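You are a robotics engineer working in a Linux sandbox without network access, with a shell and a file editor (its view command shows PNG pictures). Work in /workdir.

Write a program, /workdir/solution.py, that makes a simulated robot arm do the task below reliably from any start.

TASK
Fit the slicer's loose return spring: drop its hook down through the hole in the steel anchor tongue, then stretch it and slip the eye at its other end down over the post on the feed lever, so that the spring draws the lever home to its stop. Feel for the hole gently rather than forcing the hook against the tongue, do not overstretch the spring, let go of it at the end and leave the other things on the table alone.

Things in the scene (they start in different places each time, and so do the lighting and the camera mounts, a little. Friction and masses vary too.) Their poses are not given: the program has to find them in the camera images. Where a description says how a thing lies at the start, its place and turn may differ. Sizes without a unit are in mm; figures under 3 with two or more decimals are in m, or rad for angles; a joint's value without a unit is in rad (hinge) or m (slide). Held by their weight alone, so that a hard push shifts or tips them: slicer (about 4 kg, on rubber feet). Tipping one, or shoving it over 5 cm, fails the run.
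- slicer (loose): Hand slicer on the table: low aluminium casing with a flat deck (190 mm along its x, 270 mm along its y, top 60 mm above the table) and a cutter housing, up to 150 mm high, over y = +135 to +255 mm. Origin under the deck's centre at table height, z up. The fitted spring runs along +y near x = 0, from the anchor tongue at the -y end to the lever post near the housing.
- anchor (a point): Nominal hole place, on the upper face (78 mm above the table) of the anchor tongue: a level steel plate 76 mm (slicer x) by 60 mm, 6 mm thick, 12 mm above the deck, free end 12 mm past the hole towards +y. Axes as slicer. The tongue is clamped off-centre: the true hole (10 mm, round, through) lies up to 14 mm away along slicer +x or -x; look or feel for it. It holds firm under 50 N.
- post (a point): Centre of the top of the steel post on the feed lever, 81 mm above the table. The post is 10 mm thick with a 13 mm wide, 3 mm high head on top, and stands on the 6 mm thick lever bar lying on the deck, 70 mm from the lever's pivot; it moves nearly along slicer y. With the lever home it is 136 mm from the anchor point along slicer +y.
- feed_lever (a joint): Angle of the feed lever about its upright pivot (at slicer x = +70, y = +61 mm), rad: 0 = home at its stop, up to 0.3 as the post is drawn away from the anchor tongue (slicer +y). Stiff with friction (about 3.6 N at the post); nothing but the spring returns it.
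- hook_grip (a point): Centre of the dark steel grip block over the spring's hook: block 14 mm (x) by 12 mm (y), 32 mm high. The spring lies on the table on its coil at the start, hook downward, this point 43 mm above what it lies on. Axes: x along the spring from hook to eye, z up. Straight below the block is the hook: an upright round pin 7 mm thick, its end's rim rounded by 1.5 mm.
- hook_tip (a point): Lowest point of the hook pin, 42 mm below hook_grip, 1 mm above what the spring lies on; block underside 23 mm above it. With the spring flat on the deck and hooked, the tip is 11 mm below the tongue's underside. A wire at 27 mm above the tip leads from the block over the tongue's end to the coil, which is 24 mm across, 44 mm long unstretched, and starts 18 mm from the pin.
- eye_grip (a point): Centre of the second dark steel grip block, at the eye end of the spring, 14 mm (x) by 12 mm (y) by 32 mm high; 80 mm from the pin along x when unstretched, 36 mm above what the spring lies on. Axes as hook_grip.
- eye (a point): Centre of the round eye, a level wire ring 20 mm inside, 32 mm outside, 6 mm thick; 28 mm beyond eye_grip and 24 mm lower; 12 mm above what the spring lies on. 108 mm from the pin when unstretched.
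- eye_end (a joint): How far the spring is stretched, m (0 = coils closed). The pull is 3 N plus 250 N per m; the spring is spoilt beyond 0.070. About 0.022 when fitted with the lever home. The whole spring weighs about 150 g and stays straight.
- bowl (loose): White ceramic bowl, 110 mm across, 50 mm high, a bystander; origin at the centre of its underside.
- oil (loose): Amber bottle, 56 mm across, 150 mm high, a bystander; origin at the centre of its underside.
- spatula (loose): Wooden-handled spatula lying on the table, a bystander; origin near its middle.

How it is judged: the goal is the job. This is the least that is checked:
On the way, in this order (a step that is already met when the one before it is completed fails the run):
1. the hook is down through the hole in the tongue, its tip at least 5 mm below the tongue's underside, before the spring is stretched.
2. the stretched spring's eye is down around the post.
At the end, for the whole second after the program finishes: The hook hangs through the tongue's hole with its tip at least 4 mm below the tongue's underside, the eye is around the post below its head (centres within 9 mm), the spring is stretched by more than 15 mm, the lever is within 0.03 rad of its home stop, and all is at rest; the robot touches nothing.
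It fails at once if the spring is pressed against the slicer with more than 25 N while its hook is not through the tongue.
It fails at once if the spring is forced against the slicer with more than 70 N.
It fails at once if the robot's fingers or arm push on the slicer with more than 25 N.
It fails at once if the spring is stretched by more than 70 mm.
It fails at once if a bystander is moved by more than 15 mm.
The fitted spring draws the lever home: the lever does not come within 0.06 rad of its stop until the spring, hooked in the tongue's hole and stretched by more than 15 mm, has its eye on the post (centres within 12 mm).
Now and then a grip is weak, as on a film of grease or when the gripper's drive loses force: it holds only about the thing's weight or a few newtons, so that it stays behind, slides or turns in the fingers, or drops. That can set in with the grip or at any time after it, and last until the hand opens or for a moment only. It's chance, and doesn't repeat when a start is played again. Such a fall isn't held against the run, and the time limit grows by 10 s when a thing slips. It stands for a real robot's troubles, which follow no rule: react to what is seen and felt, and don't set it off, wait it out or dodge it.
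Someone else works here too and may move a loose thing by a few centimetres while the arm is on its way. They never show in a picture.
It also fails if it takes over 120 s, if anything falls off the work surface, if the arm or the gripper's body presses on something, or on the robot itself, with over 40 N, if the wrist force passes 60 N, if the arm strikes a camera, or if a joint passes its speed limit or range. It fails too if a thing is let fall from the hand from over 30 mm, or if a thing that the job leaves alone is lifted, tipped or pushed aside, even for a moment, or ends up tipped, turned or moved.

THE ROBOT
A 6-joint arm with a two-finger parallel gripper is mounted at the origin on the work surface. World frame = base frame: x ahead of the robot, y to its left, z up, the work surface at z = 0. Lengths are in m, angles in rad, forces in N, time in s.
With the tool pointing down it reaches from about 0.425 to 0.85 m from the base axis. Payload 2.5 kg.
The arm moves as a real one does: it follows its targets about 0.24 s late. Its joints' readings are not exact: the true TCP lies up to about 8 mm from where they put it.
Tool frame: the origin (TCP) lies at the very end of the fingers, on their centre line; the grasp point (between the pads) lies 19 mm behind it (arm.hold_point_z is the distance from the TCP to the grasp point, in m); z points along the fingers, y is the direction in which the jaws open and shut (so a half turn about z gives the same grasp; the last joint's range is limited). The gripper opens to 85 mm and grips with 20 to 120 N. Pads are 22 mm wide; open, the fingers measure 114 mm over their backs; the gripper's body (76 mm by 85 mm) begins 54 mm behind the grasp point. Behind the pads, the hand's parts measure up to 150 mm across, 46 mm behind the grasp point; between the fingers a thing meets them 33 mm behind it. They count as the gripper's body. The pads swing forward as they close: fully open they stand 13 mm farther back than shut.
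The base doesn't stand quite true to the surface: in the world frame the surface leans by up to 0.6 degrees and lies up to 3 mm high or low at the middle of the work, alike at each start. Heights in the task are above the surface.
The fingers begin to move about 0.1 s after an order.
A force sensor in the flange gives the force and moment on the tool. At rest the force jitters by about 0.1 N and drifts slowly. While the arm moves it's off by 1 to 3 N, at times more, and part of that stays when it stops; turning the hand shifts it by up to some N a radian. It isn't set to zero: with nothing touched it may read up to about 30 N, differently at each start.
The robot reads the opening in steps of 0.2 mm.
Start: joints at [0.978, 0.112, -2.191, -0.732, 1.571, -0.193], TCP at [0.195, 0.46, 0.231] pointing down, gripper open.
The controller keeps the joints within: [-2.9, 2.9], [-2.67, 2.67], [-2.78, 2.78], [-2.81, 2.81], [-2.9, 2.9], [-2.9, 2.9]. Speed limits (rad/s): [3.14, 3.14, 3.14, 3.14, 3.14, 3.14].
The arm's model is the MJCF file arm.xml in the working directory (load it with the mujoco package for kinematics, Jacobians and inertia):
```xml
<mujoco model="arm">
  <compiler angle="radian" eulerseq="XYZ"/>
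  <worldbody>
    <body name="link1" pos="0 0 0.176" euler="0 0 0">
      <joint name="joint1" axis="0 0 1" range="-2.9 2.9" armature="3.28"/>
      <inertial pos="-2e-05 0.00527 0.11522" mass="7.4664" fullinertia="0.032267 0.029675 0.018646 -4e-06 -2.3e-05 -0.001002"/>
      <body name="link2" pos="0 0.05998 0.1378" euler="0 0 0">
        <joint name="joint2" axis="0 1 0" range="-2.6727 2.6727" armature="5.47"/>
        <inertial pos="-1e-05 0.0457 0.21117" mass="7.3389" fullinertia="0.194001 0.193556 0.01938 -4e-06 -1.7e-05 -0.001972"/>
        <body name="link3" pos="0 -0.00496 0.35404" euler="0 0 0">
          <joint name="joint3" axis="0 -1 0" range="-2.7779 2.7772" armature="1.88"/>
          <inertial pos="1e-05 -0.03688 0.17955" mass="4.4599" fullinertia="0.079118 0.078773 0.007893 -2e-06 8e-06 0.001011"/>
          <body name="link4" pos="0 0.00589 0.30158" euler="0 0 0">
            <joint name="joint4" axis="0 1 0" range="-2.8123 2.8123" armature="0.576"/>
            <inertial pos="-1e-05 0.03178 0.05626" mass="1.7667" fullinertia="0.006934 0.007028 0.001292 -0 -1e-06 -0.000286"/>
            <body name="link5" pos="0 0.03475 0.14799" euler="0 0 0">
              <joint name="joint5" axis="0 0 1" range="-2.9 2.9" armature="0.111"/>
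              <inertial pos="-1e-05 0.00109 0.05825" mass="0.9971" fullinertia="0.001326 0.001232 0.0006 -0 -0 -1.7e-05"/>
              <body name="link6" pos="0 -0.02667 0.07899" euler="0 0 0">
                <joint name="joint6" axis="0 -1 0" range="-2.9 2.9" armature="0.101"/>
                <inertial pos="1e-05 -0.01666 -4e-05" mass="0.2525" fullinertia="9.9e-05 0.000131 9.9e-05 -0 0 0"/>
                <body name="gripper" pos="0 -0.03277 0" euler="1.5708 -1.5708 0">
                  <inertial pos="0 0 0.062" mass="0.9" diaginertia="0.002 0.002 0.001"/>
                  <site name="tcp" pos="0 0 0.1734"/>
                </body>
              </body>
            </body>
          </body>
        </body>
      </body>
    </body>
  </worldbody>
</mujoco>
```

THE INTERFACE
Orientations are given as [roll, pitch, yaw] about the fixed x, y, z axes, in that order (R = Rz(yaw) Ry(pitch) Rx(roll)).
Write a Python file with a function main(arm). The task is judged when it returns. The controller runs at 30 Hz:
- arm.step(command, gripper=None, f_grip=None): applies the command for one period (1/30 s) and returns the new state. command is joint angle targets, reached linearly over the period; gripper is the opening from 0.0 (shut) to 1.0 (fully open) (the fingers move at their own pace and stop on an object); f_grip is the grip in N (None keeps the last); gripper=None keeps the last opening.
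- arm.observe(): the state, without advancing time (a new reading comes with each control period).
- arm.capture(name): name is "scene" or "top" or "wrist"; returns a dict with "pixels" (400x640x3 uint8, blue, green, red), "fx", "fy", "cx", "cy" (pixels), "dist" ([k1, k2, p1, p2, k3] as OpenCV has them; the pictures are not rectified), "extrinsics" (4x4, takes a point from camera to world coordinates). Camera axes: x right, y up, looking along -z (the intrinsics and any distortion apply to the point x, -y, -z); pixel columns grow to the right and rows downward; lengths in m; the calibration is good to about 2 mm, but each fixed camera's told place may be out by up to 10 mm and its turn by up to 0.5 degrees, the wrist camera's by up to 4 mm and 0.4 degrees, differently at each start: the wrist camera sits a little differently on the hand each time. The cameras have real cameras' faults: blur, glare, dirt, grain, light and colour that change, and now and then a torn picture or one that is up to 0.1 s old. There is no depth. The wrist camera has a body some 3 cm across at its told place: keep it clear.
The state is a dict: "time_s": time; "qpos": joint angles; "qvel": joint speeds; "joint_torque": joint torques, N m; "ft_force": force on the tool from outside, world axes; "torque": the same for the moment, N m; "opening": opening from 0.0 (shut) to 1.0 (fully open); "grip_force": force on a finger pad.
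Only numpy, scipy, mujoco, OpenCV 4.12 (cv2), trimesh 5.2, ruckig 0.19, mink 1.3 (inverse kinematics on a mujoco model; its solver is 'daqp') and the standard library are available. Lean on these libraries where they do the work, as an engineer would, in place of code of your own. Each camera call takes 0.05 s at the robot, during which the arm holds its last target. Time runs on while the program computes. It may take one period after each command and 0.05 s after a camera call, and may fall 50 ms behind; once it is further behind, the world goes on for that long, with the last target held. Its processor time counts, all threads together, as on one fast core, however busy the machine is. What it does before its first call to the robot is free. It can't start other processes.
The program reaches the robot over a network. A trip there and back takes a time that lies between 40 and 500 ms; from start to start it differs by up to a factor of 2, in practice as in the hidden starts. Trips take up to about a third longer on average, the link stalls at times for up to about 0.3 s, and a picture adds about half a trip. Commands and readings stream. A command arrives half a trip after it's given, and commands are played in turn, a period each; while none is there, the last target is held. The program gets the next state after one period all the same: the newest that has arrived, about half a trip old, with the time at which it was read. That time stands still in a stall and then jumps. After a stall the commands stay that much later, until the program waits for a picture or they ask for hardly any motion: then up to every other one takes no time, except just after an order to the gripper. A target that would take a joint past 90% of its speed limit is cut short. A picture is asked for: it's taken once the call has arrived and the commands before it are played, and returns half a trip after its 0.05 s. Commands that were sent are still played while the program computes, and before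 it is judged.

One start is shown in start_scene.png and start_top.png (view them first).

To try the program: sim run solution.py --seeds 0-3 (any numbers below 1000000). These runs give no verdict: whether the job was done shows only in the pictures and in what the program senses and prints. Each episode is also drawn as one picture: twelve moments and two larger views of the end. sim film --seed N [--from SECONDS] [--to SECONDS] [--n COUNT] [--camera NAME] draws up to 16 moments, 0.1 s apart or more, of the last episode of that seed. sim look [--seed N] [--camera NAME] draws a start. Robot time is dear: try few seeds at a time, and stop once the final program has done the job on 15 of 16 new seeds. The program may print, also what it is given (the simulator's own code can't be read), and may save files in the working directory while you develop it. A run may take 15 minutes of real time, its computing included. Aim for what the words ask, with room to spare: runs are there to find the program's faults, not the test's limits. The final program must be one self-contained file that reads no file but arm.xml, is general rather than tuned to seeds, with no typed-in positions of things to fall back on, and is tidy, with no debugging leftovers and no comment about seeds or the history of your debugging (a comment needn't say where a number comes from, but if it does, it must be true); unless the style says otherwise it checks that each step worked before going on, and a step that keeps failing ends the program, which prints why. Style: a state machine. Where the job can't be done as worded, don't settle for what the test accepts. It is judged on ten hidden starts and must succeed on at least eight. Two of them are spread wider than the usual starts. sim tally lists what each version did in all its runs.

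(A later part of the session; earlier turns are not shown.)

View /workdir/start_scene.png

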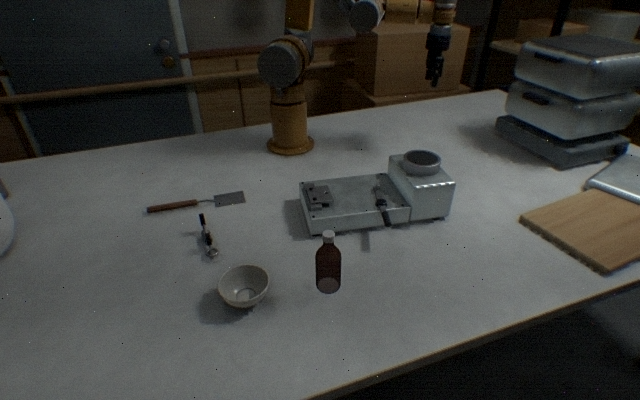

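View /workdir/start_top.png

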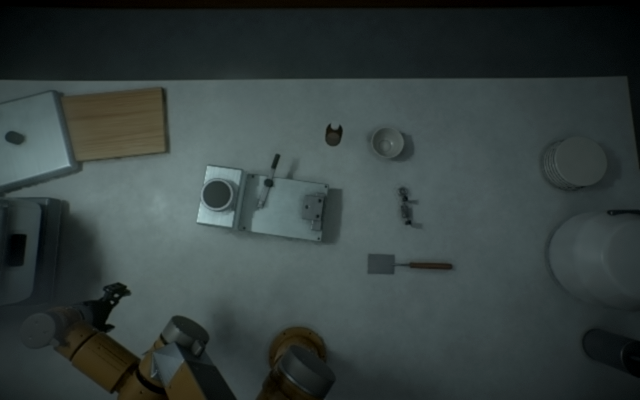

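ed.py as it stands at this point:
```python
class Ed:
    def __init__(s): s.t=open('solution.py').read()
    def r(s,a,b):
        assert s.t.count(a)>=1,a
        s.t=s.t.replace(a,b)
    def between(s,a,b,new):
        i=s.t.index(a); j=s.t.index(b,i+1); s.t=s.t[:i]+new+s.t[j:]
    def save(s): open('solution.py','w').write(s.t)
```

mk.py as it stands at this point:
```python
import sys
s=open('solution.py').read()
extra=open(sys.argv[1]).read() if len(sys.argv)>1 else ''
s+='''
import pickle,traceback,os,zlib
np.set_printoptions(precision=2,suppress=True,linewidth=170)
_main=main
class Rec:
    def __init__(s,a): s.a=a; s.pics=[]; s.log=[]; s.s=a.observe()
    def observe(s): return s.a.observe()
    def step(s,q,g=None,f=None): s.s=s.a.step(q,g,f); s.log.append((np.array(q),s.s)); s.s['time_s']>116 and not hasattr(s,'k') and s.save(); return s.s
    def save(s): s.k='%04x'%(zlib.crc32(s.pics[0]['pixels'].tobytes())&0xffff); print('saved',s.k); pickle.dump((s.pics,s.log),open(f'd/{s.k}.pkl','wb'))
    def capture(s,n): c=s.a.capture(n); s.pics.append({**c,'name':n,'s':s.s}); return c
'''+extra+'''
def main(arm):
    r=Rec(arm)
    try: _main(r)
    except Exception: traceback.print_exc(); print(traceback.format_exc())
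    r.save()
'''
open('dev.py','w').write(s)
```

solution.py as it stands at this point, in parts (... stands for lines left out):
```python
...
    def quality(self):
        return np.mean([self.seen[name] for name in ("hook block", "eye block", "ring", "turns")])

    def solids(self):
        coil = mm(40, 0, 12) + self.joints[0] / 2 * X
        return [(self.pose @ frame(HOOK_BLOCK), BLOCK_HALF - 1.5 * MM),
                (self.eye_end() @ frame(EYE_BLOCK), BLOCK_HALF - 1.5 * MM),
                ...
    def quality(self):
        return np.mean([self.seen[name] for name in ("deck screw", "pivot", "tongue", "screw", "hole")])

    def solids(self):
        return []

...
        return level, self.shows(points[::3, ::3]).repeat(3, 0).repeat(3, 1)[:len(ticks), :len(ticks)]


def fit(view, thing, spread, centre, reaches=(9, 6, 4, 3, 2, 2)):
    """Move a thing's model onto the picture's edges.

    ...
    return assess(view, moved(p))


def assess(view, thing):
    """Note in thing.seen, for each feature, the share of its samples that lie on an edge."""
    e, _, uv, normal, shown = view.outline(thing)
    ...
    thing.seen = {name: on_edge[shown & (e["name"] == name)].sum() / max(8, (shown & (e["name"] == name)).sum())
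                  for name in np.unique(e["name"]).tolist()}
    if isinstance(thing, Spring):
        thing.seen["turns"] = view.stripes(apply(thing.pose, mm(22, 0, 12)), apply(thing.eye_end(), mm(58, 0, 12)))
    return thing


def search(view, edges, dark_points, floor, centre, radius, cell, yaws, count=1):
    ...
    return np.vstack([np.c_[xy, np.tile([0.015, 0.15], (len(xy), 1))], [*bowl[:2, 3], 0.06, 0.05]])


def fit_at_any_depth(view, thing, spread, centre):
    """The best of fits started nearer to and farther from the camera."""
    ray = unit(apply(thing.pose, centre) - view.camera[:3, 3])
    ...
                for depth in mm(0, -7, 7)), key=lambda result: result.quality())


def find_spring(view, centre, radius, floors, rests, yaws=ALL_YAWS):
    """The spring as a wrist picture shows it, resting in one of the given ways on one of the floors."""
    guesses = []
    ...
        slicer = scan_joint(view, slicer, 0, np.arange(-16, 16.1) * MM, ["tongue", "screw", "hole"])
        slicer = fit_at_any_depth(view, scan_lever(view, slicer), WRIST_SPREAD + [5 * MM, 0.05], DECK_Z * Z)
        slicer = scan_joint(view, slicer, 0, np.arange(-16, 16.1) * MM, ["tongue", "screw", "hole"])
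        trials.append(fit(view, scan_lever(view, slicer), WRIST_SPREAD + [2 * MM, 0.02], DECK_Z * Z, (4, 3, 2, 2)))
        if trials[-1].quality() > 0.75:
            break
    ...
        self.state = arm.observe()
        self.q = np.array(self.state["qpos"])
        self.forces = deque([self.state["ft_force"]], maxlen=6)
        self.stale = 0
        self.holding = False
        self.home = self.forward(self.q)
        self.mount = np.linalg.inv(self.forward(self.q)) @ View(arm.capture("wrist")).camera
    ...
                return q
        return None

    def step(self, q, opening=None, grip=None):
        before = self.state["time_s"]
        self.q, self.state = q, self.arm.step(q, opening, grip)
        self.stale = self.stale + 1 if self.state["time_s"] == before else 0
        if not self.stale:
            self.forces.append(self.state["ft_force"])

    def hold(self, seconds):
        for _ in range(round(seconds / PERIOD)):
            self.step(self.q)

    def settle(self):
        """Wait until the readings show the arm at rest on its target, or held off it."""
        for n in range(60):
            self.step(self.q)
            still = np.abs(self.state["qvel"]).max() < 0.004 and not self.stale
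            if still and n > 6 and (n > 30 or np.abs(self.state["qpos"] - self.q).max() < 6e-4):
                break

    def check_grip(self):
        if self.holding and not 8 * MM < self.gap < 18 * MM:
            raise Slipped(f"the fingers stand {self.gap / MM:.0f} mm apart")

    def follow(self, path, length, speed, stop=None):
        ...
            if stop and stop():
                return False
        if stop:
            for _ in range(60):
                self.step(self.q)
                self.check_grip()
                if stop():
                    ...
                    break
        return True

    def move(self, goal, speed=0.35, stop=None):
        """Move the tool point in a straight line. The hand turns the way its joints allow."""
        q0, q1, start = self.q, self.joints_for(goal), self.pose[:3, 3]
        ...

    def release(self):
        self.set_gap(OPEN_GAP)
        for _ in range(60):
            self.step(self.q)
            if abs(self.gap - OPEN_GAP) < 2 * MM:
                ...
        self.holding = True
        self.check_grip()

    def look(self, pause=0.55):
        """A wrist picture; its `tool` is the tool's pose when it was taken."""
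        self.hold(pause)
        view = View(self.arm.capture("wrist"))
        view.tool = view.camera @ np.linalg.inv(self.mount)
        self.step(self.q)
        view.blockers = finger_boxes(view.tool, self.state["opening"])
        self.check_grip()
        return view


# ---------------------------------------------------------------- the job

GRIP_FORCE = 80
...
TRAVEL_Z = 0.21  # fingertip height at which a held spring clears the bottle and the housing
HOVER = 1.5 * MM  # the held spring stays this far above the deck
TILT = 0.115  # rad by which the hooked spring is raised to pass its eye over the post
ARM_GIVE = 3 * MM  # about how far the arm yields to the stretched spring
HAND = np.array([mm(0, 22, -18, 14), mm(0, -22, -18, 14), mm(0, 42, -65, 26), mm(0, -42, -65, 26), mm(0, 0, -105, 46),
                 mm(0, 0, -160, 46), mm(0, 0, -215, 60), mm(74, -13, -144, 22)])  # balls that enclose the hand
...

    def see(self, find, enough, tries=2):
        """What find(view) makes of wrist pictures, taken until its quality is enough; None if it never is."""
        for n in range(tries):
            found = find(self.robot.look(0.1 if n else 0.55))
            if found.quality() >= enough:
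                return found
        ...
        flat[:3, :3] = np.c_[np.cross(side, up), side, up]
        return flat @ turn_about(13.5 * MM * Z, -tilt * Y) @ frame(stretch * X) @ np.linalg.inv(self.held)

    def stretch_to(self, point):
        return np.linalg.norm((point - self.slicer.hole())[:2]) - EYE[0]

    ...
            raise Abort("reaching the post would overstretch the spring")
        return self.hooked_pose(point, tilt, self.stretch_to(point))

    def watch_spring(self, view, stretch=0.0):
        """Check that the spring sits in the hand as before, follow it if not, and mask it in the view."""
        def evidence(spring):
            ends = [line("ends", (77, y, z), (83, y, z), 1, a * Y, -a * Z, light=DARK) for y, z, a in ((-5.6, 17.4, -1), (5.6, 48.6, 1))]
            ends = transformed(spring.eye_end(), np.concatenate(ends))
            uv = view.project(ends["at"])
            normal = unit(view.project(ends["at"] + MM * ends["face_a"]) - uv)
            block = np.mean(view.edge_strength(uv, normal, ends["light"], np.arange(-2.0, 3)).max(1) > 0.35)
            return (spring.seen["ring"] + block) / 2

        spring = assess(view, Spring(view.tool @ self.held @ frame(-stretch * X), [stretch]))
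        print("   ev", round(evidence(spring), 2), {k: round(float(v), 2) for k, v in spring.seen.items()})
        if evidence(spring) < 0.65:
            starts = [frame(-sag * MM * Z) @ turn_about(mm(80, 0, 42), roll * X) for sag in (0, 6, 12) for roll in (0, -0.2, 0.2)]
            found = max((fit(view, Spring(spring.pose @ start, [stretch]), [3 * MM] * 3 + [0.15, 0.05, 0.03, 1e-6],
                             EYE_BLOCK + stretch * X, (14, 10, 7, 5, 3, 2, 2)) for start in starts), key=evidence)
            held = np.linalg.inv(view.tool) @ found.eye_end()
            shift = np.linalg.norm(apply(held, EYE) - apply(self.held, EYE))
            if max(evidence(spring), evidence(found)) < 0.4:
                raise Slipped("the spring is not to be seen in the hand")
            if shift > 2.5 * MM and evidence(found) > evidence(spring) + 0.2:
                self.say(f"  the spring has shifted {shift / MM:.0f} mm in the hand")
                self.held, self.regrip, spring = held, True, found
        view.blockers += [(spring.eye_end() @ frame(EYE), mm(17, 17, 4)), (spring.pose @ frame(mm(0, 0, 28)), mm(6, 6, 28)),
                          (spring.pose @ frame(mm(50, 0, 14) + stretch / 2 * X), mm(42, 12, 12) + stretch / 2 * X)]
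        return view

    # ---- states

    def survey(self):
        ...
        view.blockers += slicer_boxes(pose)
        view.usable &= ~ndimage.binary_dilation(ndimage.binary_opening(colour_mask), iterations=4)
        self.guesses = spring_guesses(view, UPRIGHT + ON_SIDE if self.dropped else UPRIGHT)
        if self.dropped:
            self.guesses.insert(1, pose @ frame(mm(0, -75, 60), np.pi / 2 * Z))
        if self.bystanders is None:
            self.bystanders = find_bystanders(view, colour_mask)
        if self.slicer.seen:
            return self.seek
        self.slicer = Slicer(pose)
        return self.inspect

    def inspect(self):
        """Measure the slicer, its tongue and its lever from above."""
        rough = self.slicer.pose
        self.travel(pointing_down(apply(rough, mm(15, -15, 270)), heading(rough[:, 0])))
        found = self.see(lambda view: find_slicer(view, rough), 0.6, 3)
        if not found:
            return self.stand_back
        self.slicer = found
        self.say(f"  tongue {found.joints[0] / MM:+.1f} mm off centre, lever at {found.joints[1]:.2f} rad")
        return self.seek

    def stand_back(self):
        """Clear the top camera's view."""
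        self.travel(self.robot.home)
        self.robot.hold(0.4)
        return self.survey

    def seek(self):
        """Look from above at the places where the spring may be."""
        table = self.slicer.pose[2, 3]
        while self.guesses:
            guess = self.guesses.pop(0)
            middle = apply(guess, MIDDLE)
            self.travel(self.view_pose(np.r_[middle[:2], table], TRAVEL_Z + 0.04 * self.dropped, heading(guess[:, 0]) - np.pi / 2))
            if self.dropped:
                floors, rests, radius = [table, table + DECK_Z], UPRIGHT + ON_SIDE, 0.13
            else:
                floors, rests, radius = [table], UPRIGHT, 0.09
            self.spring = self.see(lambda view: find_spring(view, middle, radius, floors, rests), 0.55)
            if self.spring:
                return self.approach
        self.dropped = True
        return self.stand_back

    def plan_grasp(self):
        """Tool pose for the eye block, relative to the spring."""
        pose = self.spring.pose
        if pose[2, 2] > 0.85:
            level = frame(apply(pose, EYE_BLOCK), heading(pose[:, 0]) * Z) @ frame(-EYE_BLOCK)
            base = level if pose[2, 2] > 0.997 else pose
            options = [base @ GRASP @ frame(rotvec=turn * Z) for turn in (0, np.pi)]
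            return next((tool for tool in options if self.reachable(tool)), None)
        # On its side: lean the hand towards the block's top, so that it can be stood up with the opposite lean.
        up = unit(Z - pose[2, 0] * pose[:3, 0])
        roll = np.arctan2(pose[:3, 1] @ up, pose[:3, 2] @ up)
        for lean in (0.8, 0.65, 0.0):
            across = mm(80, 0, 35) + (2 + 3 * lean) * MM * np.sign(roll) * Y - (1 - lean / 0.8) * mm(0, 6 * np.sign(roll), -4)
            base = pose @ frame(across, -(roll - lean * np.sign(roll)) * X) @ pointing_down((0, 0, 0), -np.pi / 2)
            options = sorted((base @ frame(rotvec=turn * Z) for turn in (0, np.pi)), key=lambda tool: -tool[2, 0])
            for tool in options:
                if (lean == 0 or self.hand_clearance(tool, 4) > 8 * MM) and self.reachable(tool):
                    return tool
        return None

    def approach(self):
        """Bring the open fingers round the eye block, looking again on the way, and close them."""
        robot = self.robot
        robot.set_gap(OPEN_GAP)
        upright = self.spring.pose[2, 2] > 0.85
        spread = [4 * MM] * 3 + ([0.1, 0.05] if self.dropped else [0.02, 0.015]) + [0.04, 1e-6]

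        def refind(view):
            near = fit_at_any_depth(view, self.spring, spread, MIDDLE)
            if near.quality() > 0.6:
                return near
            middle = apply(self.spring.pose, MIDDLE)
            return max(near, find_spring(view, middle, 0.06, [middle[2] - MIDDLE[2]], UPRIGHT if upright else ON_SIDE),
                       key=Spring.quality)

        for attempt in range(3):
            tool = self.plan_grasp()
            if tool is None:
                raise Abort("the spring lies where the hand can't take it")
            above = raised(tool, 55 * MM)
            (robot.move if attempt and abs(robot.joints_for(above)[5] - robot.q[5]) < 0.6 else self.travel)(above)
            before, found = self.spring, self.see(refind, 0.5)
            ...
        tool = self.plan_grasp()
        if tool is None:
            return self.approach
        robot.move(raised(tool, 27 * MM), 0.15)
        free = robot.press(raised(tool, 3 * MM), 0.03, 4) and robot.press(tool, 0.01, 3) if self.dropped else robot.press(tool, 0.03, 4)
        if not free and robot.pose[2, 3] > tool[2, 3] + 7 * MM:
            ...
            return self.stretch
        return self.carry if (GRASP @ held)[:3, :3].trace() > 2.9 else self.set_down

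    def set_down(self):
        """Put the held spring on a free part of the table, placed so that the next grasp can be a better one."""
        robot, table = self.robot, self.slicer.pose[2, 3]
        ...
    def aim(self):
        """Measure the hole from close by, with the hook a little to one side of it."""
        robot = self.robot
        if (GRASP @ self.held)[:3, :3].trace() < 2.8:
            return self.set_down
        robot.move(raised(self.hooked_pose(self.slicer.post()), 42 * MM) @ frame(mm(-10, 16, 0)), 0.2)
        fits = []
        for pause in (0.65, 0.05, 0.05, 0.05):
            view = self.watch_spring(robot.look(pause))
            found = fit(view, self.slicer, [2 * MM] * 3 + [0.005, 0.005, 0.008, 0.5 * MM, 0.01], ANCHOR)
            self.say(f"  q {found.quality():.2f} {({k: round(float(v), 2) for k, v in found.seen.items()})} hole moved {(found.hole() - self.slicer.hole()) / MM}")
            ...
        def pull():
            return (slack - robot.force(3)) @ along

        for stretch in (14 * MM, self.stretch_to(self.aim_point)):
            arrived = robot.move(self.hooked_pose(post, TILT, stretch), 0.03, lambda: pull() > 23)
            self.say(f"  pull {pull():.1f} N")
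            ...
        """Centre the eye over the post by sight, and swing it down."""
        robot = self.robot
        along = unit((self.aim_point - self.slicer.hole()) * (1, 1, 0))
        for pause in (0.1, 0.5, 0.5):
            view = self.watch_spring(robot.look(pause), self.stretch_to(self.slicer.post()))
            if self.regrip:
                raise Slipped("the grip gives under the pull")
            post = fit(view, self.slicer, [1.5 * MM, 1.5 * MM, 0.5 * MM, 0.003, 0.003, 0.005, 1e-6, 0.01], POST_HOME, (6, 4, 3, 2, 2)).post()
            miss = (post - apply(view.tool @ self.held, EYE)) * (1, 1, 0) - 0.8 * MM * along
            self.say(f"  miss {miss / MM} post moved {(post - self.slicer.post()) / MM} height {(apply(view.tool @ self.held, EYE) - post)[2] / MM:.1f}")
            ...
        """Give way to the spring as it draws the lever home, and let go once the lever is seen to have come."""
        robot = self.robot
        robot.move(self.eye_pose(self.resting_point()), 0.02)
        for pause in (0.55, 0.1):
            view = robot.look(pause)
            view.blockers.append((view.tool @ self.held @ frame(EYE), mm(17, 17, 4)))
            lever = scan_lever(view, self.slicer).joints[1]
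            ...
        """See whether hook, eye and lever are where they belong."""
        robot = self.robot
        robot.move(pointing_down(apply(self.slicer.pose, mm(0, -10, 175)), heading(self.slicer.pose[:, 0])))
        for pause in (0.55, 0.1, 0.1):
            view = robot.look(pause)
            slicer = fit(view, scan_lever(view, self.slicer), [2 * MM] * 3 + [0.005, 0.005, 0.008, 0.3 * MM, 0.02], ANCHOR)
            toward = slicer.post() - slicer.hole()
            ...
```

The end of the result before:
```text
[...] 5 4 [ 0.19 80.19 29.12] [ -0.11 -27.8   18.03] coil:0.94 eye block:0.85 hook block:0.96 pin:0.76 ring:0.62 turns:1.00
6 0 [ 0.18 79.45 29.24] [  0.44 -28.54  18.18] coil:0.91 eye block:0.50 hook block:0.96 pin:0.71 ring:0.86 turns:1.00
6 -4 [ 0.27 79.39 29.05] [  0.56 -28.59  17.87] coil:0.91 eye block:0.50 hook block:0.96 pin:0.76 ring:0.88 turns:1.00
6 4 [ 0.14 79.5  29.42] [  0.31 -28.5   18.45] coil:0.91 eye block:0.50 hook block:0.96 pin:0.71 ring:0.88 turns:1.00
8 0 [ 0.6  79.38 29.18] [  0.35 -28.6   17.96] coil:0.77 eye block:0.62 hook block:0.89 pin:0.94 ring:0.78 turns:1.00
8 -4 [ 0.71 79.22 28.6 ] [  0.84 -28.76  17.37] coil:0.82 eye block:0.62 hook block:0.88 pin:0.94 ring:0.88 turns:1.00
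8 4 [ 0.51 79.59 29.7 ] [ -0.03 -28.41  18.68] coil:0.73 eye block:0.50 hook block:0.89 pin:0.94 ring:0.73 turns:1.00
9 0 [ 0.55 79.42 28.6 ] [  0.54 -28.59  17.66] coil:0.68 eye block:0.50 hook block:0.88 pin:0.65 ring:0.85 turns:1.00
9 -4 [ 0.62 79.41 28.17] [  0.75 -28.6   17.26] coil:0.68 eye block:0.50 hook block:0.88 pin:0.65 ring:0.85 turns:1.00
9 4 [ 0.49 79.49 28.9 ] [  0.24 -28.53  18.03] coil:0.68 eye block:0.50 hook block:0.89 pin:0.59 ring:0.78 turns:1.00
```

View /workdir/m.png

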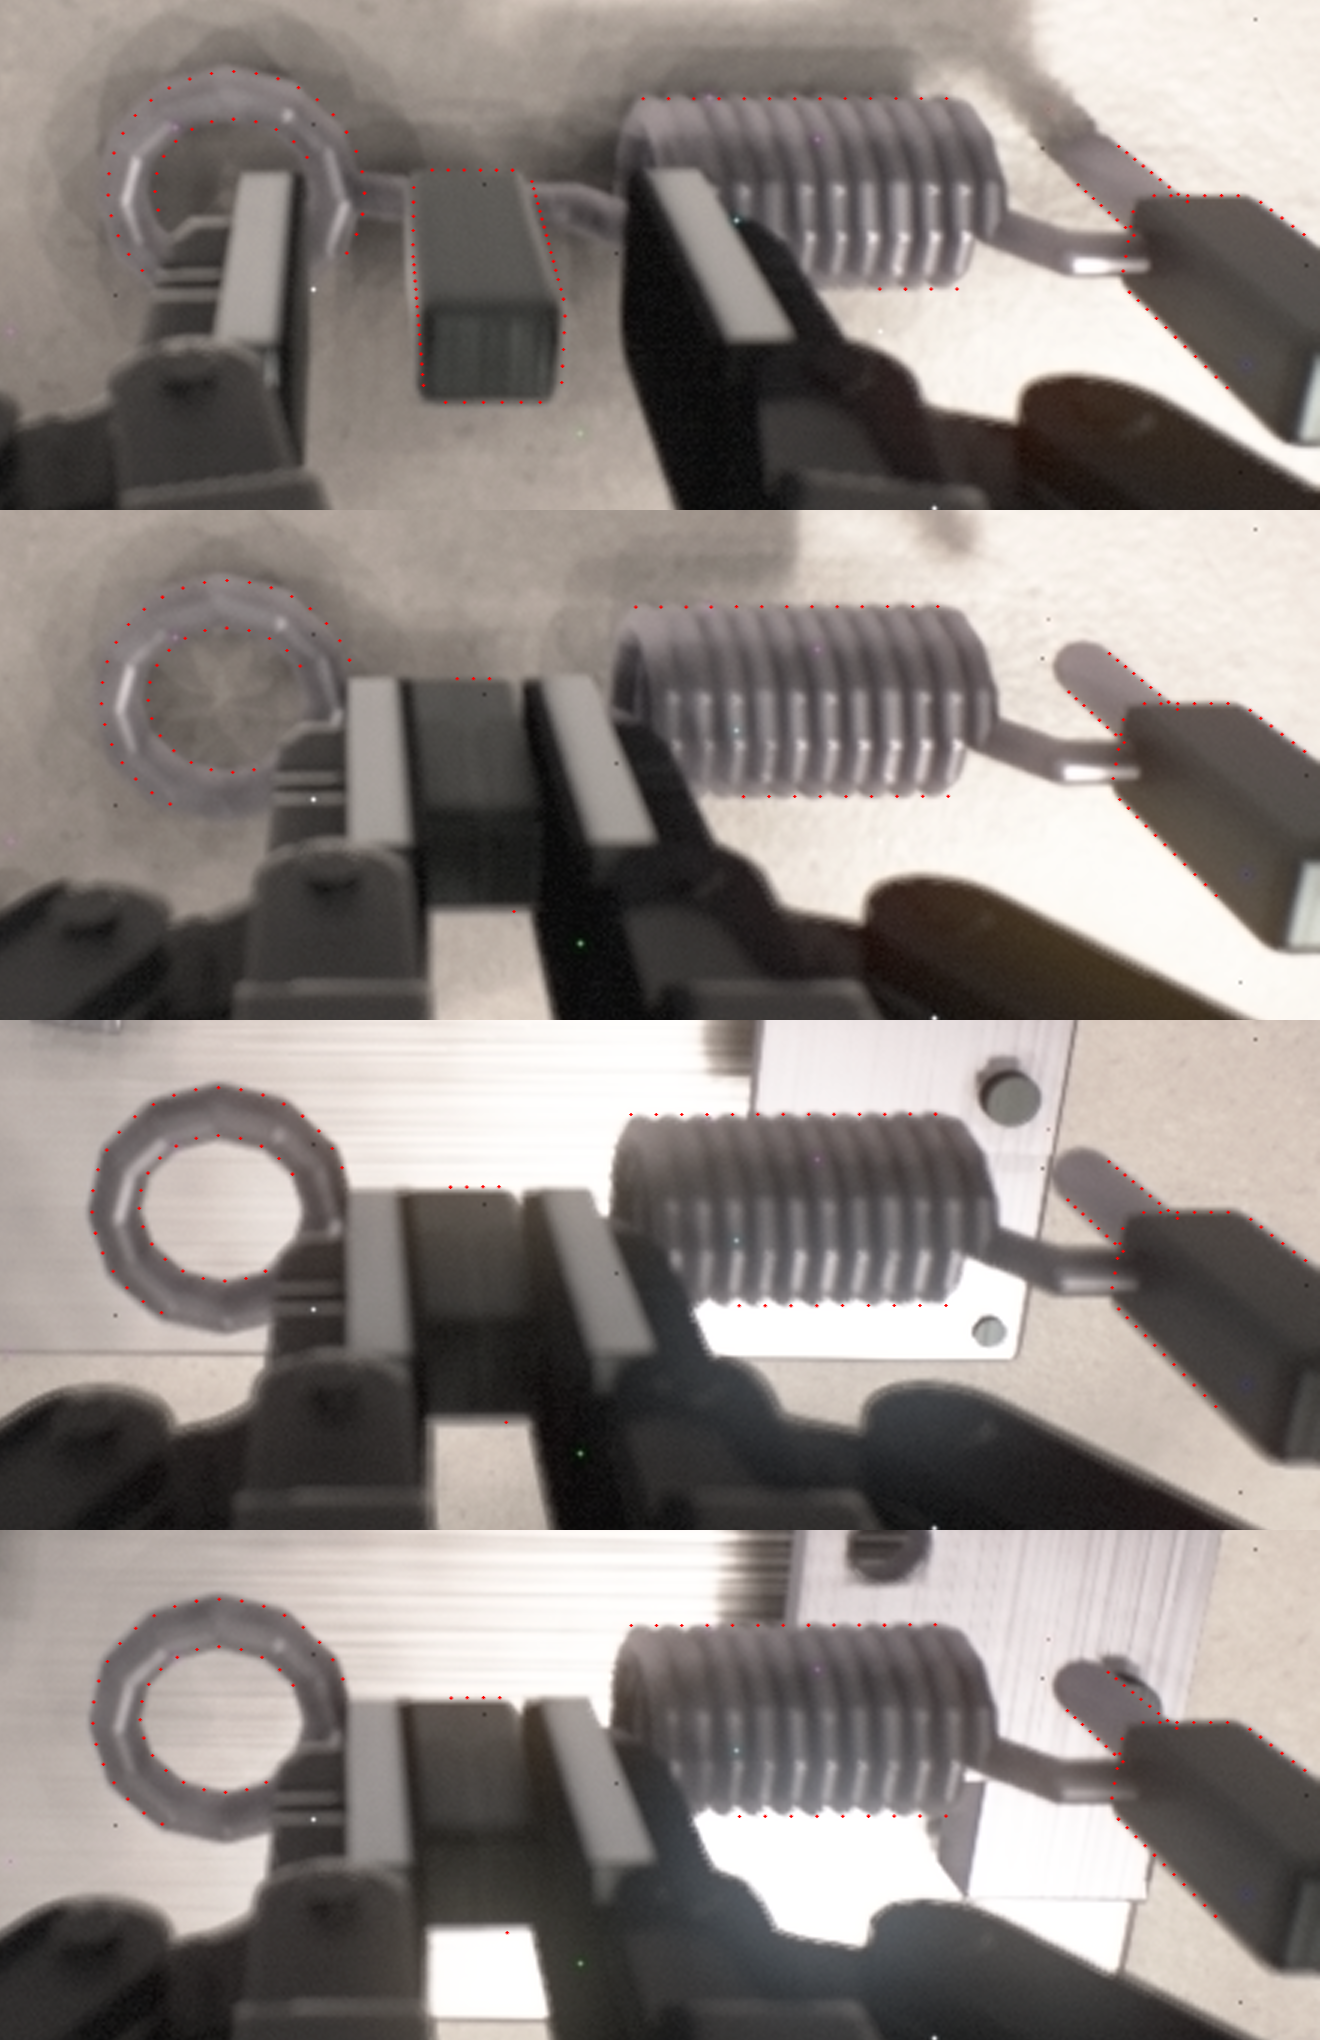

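```bash
cd /workdir; grep -n "^def \|^class \|    def " solution.py | awk -F'def |class ' '{print $2}' | cut -d'(' -f1 | sort | uniq -d; python - <<'E'
from ed import *
e=Ed()
e.between('    def watch_spring','    # ---- states','''    def watch_spring(self, view, stretch=0.0):
        """Check that the spring sits in the hand as before, follow it if not, and mask it in the view."""
        spring = assess(view, Spring(view.tool @ self.held @ frame(-stretch * X), [stretch]))
        print("   ev", round(spring.in_hand_quality(), 2), {k: round(float(v), 2) for k, v in spring.seen.items()})
        if spring.in_hand_quality() < 0.6:
            starts = [frame(-sag * MM * Z) @ turn_about(mm(80, 0, 42), roll * X) for sag in (0, 6, 12) for roll in (0, -0.2, 0.2)]
            found = max((fit(view, Spring(spring.pose @ start, [stretch]), [3 * MM] * 3 + [0.15, 0.05, 0.03, 1e-6],
                             EYE_BLOCK + stretch * X, WIDE) for start in starts), key=Spring.in_hand_quality)
            held = np.linalg.inv(view.tool) @ found.eye_end()
            shift = np.linalg.norm(apply(held, EYE) - apply(self.held, EYE))
            if max(spring.in_hand_quality(), found.in_hand_quality()) < 0.4:
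                raise Slipped("the spring is not to be seen in the hand")
            if shift > 3 * MM and found.in_hand_quality() > spring.in_hand_quality() + 0.2:
                self.say(f"  the spring has shifted {shift / MM:.0f} mm in the hand")
                self.held, self.regrip, spring = held, True, found
        if not stretch:
            found = fit_at_any_depth(view, spring, [2 * MM] * 3 + [0.02, 0.008, 0.012, 1e-6], EYE_BLOCK, 2 * MM, NARROW)
            if found.seen["ring"] > 0.6 and found.seen["hook block"] > 0.6:
                self.held, spring = np.linalg.inv(view.tool) @ found.pose, found
                print("   held", apply(self.held, HOOK_TIP) / MM, apply(self.held, EYE) / MM)
        view.blockers += [(spring.eye_end() @ frame(EYE), mm(17, 17, 4)), (spring.pose @ frame(mm(0, 0, 28)), mm(6, 6, 28)),
                          (spring.pose @ frame(mm(50, 0, 14) + stretch / 2 * X), mm(42, 12, 12) + stretch / 2 * X)]
        return view

''')
e.r('''    def solids(self):
        coil =''','''    def in_hand_quality(self):
        """The two best of the features that the fingers leave in sight."""
        return np.mean(sorted(self.seen[name] for name in ("hook block", "block ends", "ring"))[1:])

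    def solids(self):
        coil =''')
e.r('''apply(thing.eye_end(), mm(58, 0, 12)))
''','''apply(thing.eye_end(), mm(58, 0, 12)))
        thing.seen["block ends"] = block_ends_seen(view, thing)
''')
e.r('''def assess(view, thing):''','''def block_ends_seen(view, spring):
    """Share of the eye block's lower and upper outline that shows between the fingers."""
    near = np.sign(apply(np.linalg.inv(spring.pose), view.camera[:3, 3])[1])
    ends = transformed(spring.eye_end(), np.concatenate([
        line("end", (77, 5.6 * side, z), (83, 5.6 * side, z), 1, side * Y, light=DARK) for side, z in ((near, 17.4), (-near, 48.6))]))
    uv = view.project(ends["at"])
    normal = unit(view.project(ends["at"] + MM * ends["face_a"]) - uv)
    return np.mean(view.edge_strength(uv, normal, ends["light"], np.arange(-2.0, 3)).max(1) > 0.35)


def assess(view, thing):''')
e.r('''def fit(view, thing, spread, centre, reaches=(9, 6, 4, 3, 2, 2)):''','''# How far, in pixels, the successive rounds of a fit look for edges.
WIDE, NARROW = (13, 9, 6, 4, 3, 2, 2), (6, 4, 3, 2, 2)


def fit(view, thing, spread, centre, reaches=WIDE[1:]):''')
e.between('def fit_at_any_depth','def find_spring','''def fit_at_any_depth(view, thing, spread, centre, step=7 * MM, reaches=WIDE):
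    """The best of fits started nearer to and farther from the camera."""
    ray = unit(apply(thing.pose, centre) - view.camera[:3, 3])
    return max((fit(view, type(thing)(frame(depth * ray) @ thing.pose, thing.joints), spread, centre, reaches)
                for depth in (0, -step, step)), key=lambda result: result.quality())


''')
e.r("POST_HOME, (6, 4, 3, 2, 2))","POST_HOME, NARROW)"); e.r("DECK_Z * Z, (4, 3, 2, 2))","DECK_Z * Z, NARROW)")
# settling
e.between('    def step(self, q','    def check_grip','''    def step(self, q, opening=None, grip=None):
        before, moved = self.state["time_s"], np.abs(q - self.q).max() > 1e-7
        self.q, self.state = q, self.arm.step(q, opening, grip)
        self.waited = 0.0 if moved else self.waited + self.state["time_s"] - before
        self.stale = self.stale + 1 if self.state["time_s"] == before else 0
        if not self.stale:
            self.forces.append(self.state["ft_force"])

    def hold(self, seconds):
        for _ in range(round(seconds / PERIOD)):
            self.step(self.q)

    def at_rest(self):
        """Whether the readings show the arm standing on its target, or held off it for some time."""
        arrived = self.waited > 0.3 and np.abs(self.state["qpos"] - self.q).max() < 1e-3
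        return self.waited > 1.6 or np.abs(self.state["qvel"]).max() < 0.008 and (arrived or self.waited > 0.9)

    def settle(self):
        while not self.at_rest():
            self.step(self.q)

''')
e.between('''        if stop:
            for _ in range(60):''','    def move(self','''        while stop and not self.at_rest():
            self.step(self.q)
            self.check_grip()
            if stop():
                return False
        return True

''')
e.r('''        self.stale = 0
''','''        self.stale = 0  # periods without a new reading
        self.waited = 0.0  # time since the target last changed
''')
e.between('    def look(self','# ---------------------------------------------------------------- the job','''    def look(self, pause=0.55):
        """A wrist picture, pause s after the last move. Its `tool` is the tool's pose when it was taken."""
        self.hold(pause - self.waited)
        view = View(self.arm.capture("wrist"))
        view.tool = view.camera @ np.linalg.inv(self.mount)
        self.step(self.q)
        view.blockers = finger_boxes(view.tool, self.state["opening"])
        self.check_grip()
        return view


''')
e.r('''        for n in range(tries):
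            found = find(self.robot.look(0.1 if n else 0.55))''','''        for _ in range(tries):
            found = find(self.robot.look())''')
e.r('above = raised(tool, 55 * MM)','above = raised(tool, 40 * MM)')
e.between('''        robot.move(raised(tool, 27 * MM), 0.15)''','    def set_down','''        if self.dropped:
            free = robot.press(raised(tool, 5 * MM), 0.025, 4) and robot.press(tool, 0.007, 3)
        else:
            free = robot.press(tool, 0.03, 4)
        found = None
        if free or robot.pose[2, 3] < tool[2, 3] + 7 * MM:
            found = self.see(lambda view: fit(view, self.spring, spread, MIDDLE), 0.45)
        if not found:
            self.say("  the block is not between the fingers")
            robot.move(raised(tool, 45 * MM), 0.15)
            return self.approach
        self.spring = found
        self.held = np.linalg.inv(robot.pose) @ found.pose
        robot.grip()
        return self.lift

    def lift(self):
        """Raise the spring a little, and see that it has come along."""
        robot, lying = self.robot, self.spring.pose
        tip, shank = apply(np.linalg.inv(self.slicer.tongue()) @ lying, np.array([HOOK_TIP, mm(0, 0, 16)]))
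        self.hooked = np.linalg.norm((shank - ANCHOR)[:2]) < 6 * MM and tip[2] < 70 * MM and lying[2, 2] > 0.85
        self.regrip = False
        start = robot.pose
        robot.move(raised(start, 2 * MM if self.hooked else 20 * MM), 0.08)
        # The pads have centred the block and squared it up, but left its roll and its height as they were.
        roll = np.arctan2(-self.held[0, 2], -self.held[2, 2])
        square = frame(rotvec=roll * Y) @ frame(rotvec=np.pi * (self.held[1, 0] > 0) * Z) @ np.linalg.inv(GRASP)
        square[:3, 3] += apply(self.held, EYE_BLOCK) * (1, 0, 1) - apply(square, EYE_BLOCK)
        for _ in range(2):
            view = robot.look()
            found = fit(view, Spring(view.tool @ square), [3 * MM, 0.5 * MM, 0.25 * MM, 0.02, 0.008, 0.015, 1e-6], EYE_BLOCK, WIDE)
            held = np.linalg.inv(view.tool) @ found.pose
            shift = np.linalg.norm((apply(held, EYE_BLOCK) - apply(square, EYE_BLOCK))[::2])
            self.say(f"  match {found.in_hand_quality():.2f} shift {shift / MM:.1f} tip {apply(held, HOOK_TIP) / MM} eye {apply(held, EYE) / MM} grip {robot.state['grip_force']:.0f}")
            if found.in_hand_quality() > 0.55 and shift < 3.5 * MM and robot.state["grip_force"] > GRIP_FORCE / 2:
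                break
        else:
            self.say("  the spring has not come along with the hand")
            robot.holding = False
            robot.press(start, 0.012, 4)
            return self.let_go
        self.held = held
        if self.hooked:
            robot.move(self.hooked_pose(self.slicer.post()), 0.03)
            return self.stretch
        return self.carry if self.held_square() else self.set_down

''')
e.r('''    def stretch_to(''','''    def held_square(self):
        """Whether the spring hangs in the hand the way it must for hooking."""
        return Rotation.from_matrix((GRASP @ self.held)[:3, :3]).magnitude() < 0.4

    def stretch_to(''')
e.r("if (GRASP @ self.held)[:3, :3].trace() < 2.8:","if not self.held_square():")
e.r('''        for pause in (0.65, 0.05, 0.05, 0.05):
            view = self.watch_spring(robot.look(pause))''','''        for _ in range(4):
            view = self.watch_spring(robot.look(0.65))''')
e.between('''        for stretch in (14 * MM''','    def seat','''        stretch = self.stretch_to(self.aim_point)
        arrived = robot.move(self.eye_pose(self.aim_point, TILT), 0.03, lambda: pull() > 23)
        self.say(f"  pull {pull():.1f} N")
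        if not arrived or pull() < 0.5 * SPRING_RATE * stretch:
            raise Slipped(f"the spring pulls with {pull():.1f} N")
        return self.seat

''')
e.r('''        for pause in (0.1, 0.5, 0.5):
            view = self.watch_spring(robot.look(pause),''','''        for _ in range(3):
            view = self.watch_spring(robot.look(),''')
e.r('''        for pause in (0.55, 0.1):
            view = robot.look(pause)''','''        for _ in range(2):
            view = robot.look()''')
e.r('''        for pause in (0.55, 0.1, 0.1):
            view = robot.look(pause)''','''        for _ in range(3):
            view = robot.look()''')
e.r('ARM_GIVE = ','SPRING_RATE = 250\nARM_GIVE = ')
e.save()
E
python mk.py; sim run dev.py --seeds 4-7 | grep -v "drawn"
```

```text
__init__
edges
quality
solids
seed 4: ran (45.97 s, 1.48 s of it while the program computed)
  peaks (forces smoothed over 0.04 s; joint_speed as a share of its limit): {'wrist_N': 12.39, 'joint_speed': 0.29}
  printed:
      0.0 s  survey
      0.0 s  inspect
      4.7 s    tongue +2.8 mm off centre, lever at 0.14 rad
      4.7 s  seek
      7.4 s  approach
     14.3 s  lift
     16.3 s    match 0.95 shift 0.1 tip [-0.14 80.29 30.75] eye [ -0.67 -27.7   19.61] grip 79
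     16.3 s  carry
       ev 0.96 {'coil': 0.82, 'eye block': 0.38, 'hook block': 0.93, 'pin': 0.88, 'ring': 0.42, 'turns': 1.0, 'block ends': 1.0}
       held [ 0.95 79.11 28.93] [  0.54 -28.88  17.86]
     19.6 s    q 0.98 joints [0.   0.14] hole moved [0.47 0.54 0.29]
     19.6 s  aim
       ev 0.96 {'coil': 0.82, 'eye block': 0.62, 'hook block': 0.92, 'pin': 0.82, 'ring': 0.93, 'turns': 1.0, 'block ends': 1.0}
       held [ 0.75 79.22 29.27] [  0.2  -28.76  18.15]
     22.2 s    q 0.77 {'bar': 0.69, 'deck screw': 0.0, 'handle': 0.0, 'hole': 0.92, 'pivot': 1.0, 'post': 0.71, 'screw': 1.0, 'tongue': 0.93} hole moved [-0.06 -0.03 -0.91]
       ev 1.0 {'coil': 0.77, 'eye block': 0.62, 'hook block': 0.93, 'pin': 0.76, 'ring': 1.0, 'turns': 1.0, 'block ends': 1.0}
       held [ 0.71 79.2  29.2 ] [  0.26 -28.78  18.  ]
     22.9 s    q 0.75 {'bar': 0.64, 'deck screw': 0.0, 'handle': 0.0, 'hole': 0.92, 'pivot': 0.95, 'post': 0.67, 'screw': 1.0, 'tongue': 0.9} hole moved [-0.07 -0.03 -0.9 ]
     22.9 s  hook
     29.3 s  stretch
     33.6 s    pull 12.1 N
     33.6 s  seat
       ev 0.88 {'coil': 0.5, 'eye block': 0.62, 'hook block': 0.0, 'pin': 0.0, 'ring': 0.76, 'turns': 1.0, 'block ends': 1.0}
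     34.3 s    miss [ 0.28  0.99 -0.  ] post moved [0.39 0.58 0.03] height 8.4
     38.4 s  ease
     40.9 s    lever 0.02
     40.9 s  withdraw
     42.4 s  verify
     44.2 s    lever -0.011 rad, stretch 22 mm, eye 4 mm from the post's centre, tip 10 mm below the tongue (match 0.81)
     44.2 s  done: the spring is fitted and the lever is home
    saved ce73
seed 5: ran (43.29 s, 1.52 s of it while the program computed)
  peaks (forces smoothed over 0.04 s; joint_speed as a share of its limit): {'wrist_N': 12.9, 'joint_speed': 0.64}
  printed:
      0.0 s  survey
      0.0 s  inspect
      4.7 s    tongue -12.6 mm off centre, lever at 0.16 rad
      4.7 s  seek
      7.3 s  approach
     13.6 s  lift
     15.4 s    match 0.99 shift 0.2 tip [-0.01 79.82 29.58] eye [  0.01 -28.13  18.1 ] grip 79
     15.4 s  carry
       ev 0.99 {'coil': 0.77, 'eye block': 0.5, 'hook block': 0.96, 'pin': 0.82, 'ring': 0.97, 'turns': 1.0, 'block ends': 1.0}
       held [ 0.15 79.68 29.85] [  0.16 -28.25  18.22]
     18.6 s    q 0.99 joints [-0.01  0.16] hole moved [-0.09  0.46 -0.17]
     18.6 s  aim
       ev 0.98 {'coil': 0.77, 'eye block': 0.5, 'hook block': 0.93, 'pin': 0.82, 'ring': 0.95, 'turns': 1.0, 'block ends': 1.0}
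       held [ 0.16 79.72 29.75] [  0.06 -28.2   17.98]
     21.0 s    q 0.90 {'bar': 0.98, 'deck screw': 1.0, 'handle': 0.0, 'hole': 0.92, 'pivot': 0.81, 'post': 0.75, 'screw': 1.0, 'tongue': 0.79} hole moved [-0.13 -0.   -0.65]
       ev 1.0 {'coil': 0.91, 'eye block': 0.38, 'hook block': 0.93, 'pin': 0.88, 'ring': 1.0, 'turns': 1.0, 'block ends': 1.0}
       held [ 0.11 79.74 29.71] [  0.09 -28.17  17.83]
     21.5 s    q 0.91 {'bar': 1.0, 'deck screw': 1.0, 'handle': 0.0, 'hole': 0.96, 'pivot': 0.81, 'post': 0.58, 'screw': 1.0, 'tongue': 0.79} hole moved [-0.18 -0.01 -0.7 ]
     21.5 s  hook
     27.6 s  stretch
     31.8 s    pull 12.3 N
     31.8 s  seat
       ev 0.91 {'coil': 0.5, 'eye block': 0.38, 'hook block': 0.0, 'pin': 0.0, 'ring': 0.82, 'turns': 1.0, 'block ends': 1.0}
     32.2 s    miss [ 0.22  1.2  -0.  ] post moved [0.24 0.49 0.19] height 9.0
     36.4 s  ease
     38.6 s    lever 0.03
     38.6 s  withdraw
     40.0 s  verify
     41.7 s    lever 0.009 rad, stretch 22 mm, eye 6 mm from the post's centre, tip 11 mm below the tongue (match 0.82)
     41.7 s  done: the spring is fitted and the lever is home
    saved 453c
seed 6: ran (43.98 s, 1.53 s of it while the program computed)
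  peaks (forces smoothed over 0.04 s; joint_speed as a share of its limit): {'wrist_N': 13.24, 'joint_speed': 0.24}
  printed:
      0.0 s  survey
      0.0 s  inspect
      4.2 s    tongue +13.5 mm off centre, lever at 0.17 rad
      4.2 s  seek
      7.1 s  approach
     13.6 s  lift
     15.4 s    match 0.94 shift 0.2 tip [-0.14 80.71 30.93] eye [ -1.07 -27.26  19.65] grip 79
     15.4 s  carry
       ev 0.96 {'coil': 1.0, 'eye block': 0.38, 'hook block': 0.93, 'pin': 0.88, 'ring': 0.45, 'turns': 1.0, 'block ends': 1.0}
       held [ 0.54 79.84 29.52] [  0.22 -28.12  18.17]
     19.1 s    q 0.93 joints [0.01 0.18] hole moved [0.31 0.8  0.6 ]
     19.1 s  aim
       ev 0.98 {'coil': 0.86, 'eye block': 0.38, 'hook block': 0.96, 'pin': 0.82, 'ring': 0.88, 'turns': 1.0, 'block ends': 1.0}
       held [ 0.44 79.81 29.26] [  0.29 -28.13  17.68]
     21.5 s    q 0.92 {'bar': 0.6, 'deck screw': 1.0, 'handle': 0.0, 'hole': 1.0, 'pivot': 0.95, 'post': 0.92, 'screw': 1.0, 'tongue': 0.66} hole moved [-0.11 -0.06 -1.02]
       ev 1.0 {'coil': 0.86, 'eye block': 0.38, 'hook block': 1.0, 'pin': 0.71, 'ring': 0.93, 'turns': 1.0, 'block ends': 1.0}
       held [ 0.44 79.83 29.42] [  0.3  -28.09  17.69]
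     22.0 s    q 0.93 {'bar': 0.67, 'deck screw': 1.0, 'handle': 0.0, 'hole': 1.0, 'pivot': 0.95, 'post': 0.92, 'screw': 1.0, 'tongue': 0.71} hole moved [-0.09 -0.06 -1.04]
     22.0 s  hook
     28.2 s  stretch
     32.4 s    pull 12.9 N
     32.4 s  seat
       ev 0.89 {'coil': 0.54, 'eye block': 0.38, 'hook block': 0.0, 'pin': 0.0, 'ring': 0.78, 'turns': 1.0, 'block ends': 1.0}
     32.9 s    miss [-0.13  0.83 -0.  ] post moved [ 0.08 -0.07  0.04] height 8.9
     37.0 s  ease
     39.3 s    lever 0.02
     39.3 s  withdraw
     40.7 s  verify
     42.4 s    lever -0.004 rad, stretch 22 mm, eye 5 mm from the post's centre, tip 11 mm below the tongue (match 0.71)
     42.4 s  done: the spring is fitted and the lever is home
    saved 86c0
seed 7: ran (42.68 s, 1.48 s of it while the program computed)
  peaks (forces smoothed over 0.04 s; joint_speed as a share of its limit): {'wrist_N': 13.88, 'joint_speed': 0.31}
  printed:
      0.0 s  survey
      0.0 s  inspect
      4.2 s    tongue -5.3 mm off centre, lever at 0.23 rad
      4.2 s  seek
      6.8 s  approach
     12.9 s  lift
     14.7 s    match 0.98 shift 0.1 tip [ 0.55 78.2  28.51] eye [  0.65 -29.77  17.22] grip 79
     14.7 s  carry
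       ev 0.96 {'coil': 0.71, 'eye block': 0.38, 'hook block': 0.93, 'pin': 0.94, 'ring': 0.88, 'turns': 1.0, 'block ends': 1.0}
       held [ 0.72 78.08 28.49] [  0.94 -29.91  17.34]
     18.0 s    q 0.94 joints [-0.01  0.22] hole moved [0.67 0.85 0.28]
     18.0 s  aim
       ev 0.94 {'coil': 0.43, 'eye block': 0.38, 'hook block': 0.89, 'pin': 0.94, 'ring': 0.86, 'turns': 1.0, 'block ends': 1.0}
       held [ 0.91 78.21 28.77] [  0.63 -29.76  17.53]
     20.4 s    q 0.74 {'bar': 0.88, 'deck screw': 0.25, 'handle': 0.0, 'hole': 0.92, 'pivot': 0.8, 'post': 0.92, 'screw': 1.0, 'tongue': 0.71} hole moved [ 0.11  0.09 -0.97]
       ev 0.98 {'coil': 0.33, 'eye block': 0.38, 'hook block': 0.93, 'pin': 0.59, 'ring': 0.95, 'turns': 1.0, 'block ends': 1.0}
       held [ 1.1  78.24 28.59] [  0.73 -29.73  17.27]
     20.8 s    q 0.78 {'bar': 0.88, 'deck screw': 0.38, 'handle': 0.0, 'hole': 0.96, 'pivot': 0.79, 'post': 1.0, 'screw': 1.0, 'tongue': 0.76} hole moved [ 0.08  0.04 -1.04]
     20.8 s  hook
     26.9 s  stretch
     31.1 s    pull 13.4 N
     31.1 s  seat
       ev 0.82 {'coil': 0.54, 'eye block': 0.38, 'hook block': 0.0, 'pin': 0.0, 'ring': 0.64, 'turns': 1.0, 'block ends': 1.0}
     31.6 s    miss [ 0.53  1.   -0.  ] post moved [0.47 0.27 0.11] height 9.0
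     35.8 s  ease
     38.2 s    lever 0.03
     38.2 s  withdraw
     39.5 s  verify
     41.1 s    lever 0.001 rad, stretch 21 mm, eye 5 mm from the post's centre, tip 10 mm below the tongue (match 0.67)
     41.1 s  done: the spring is fitted and the lever is home
    saved 5dbd
4 run
```

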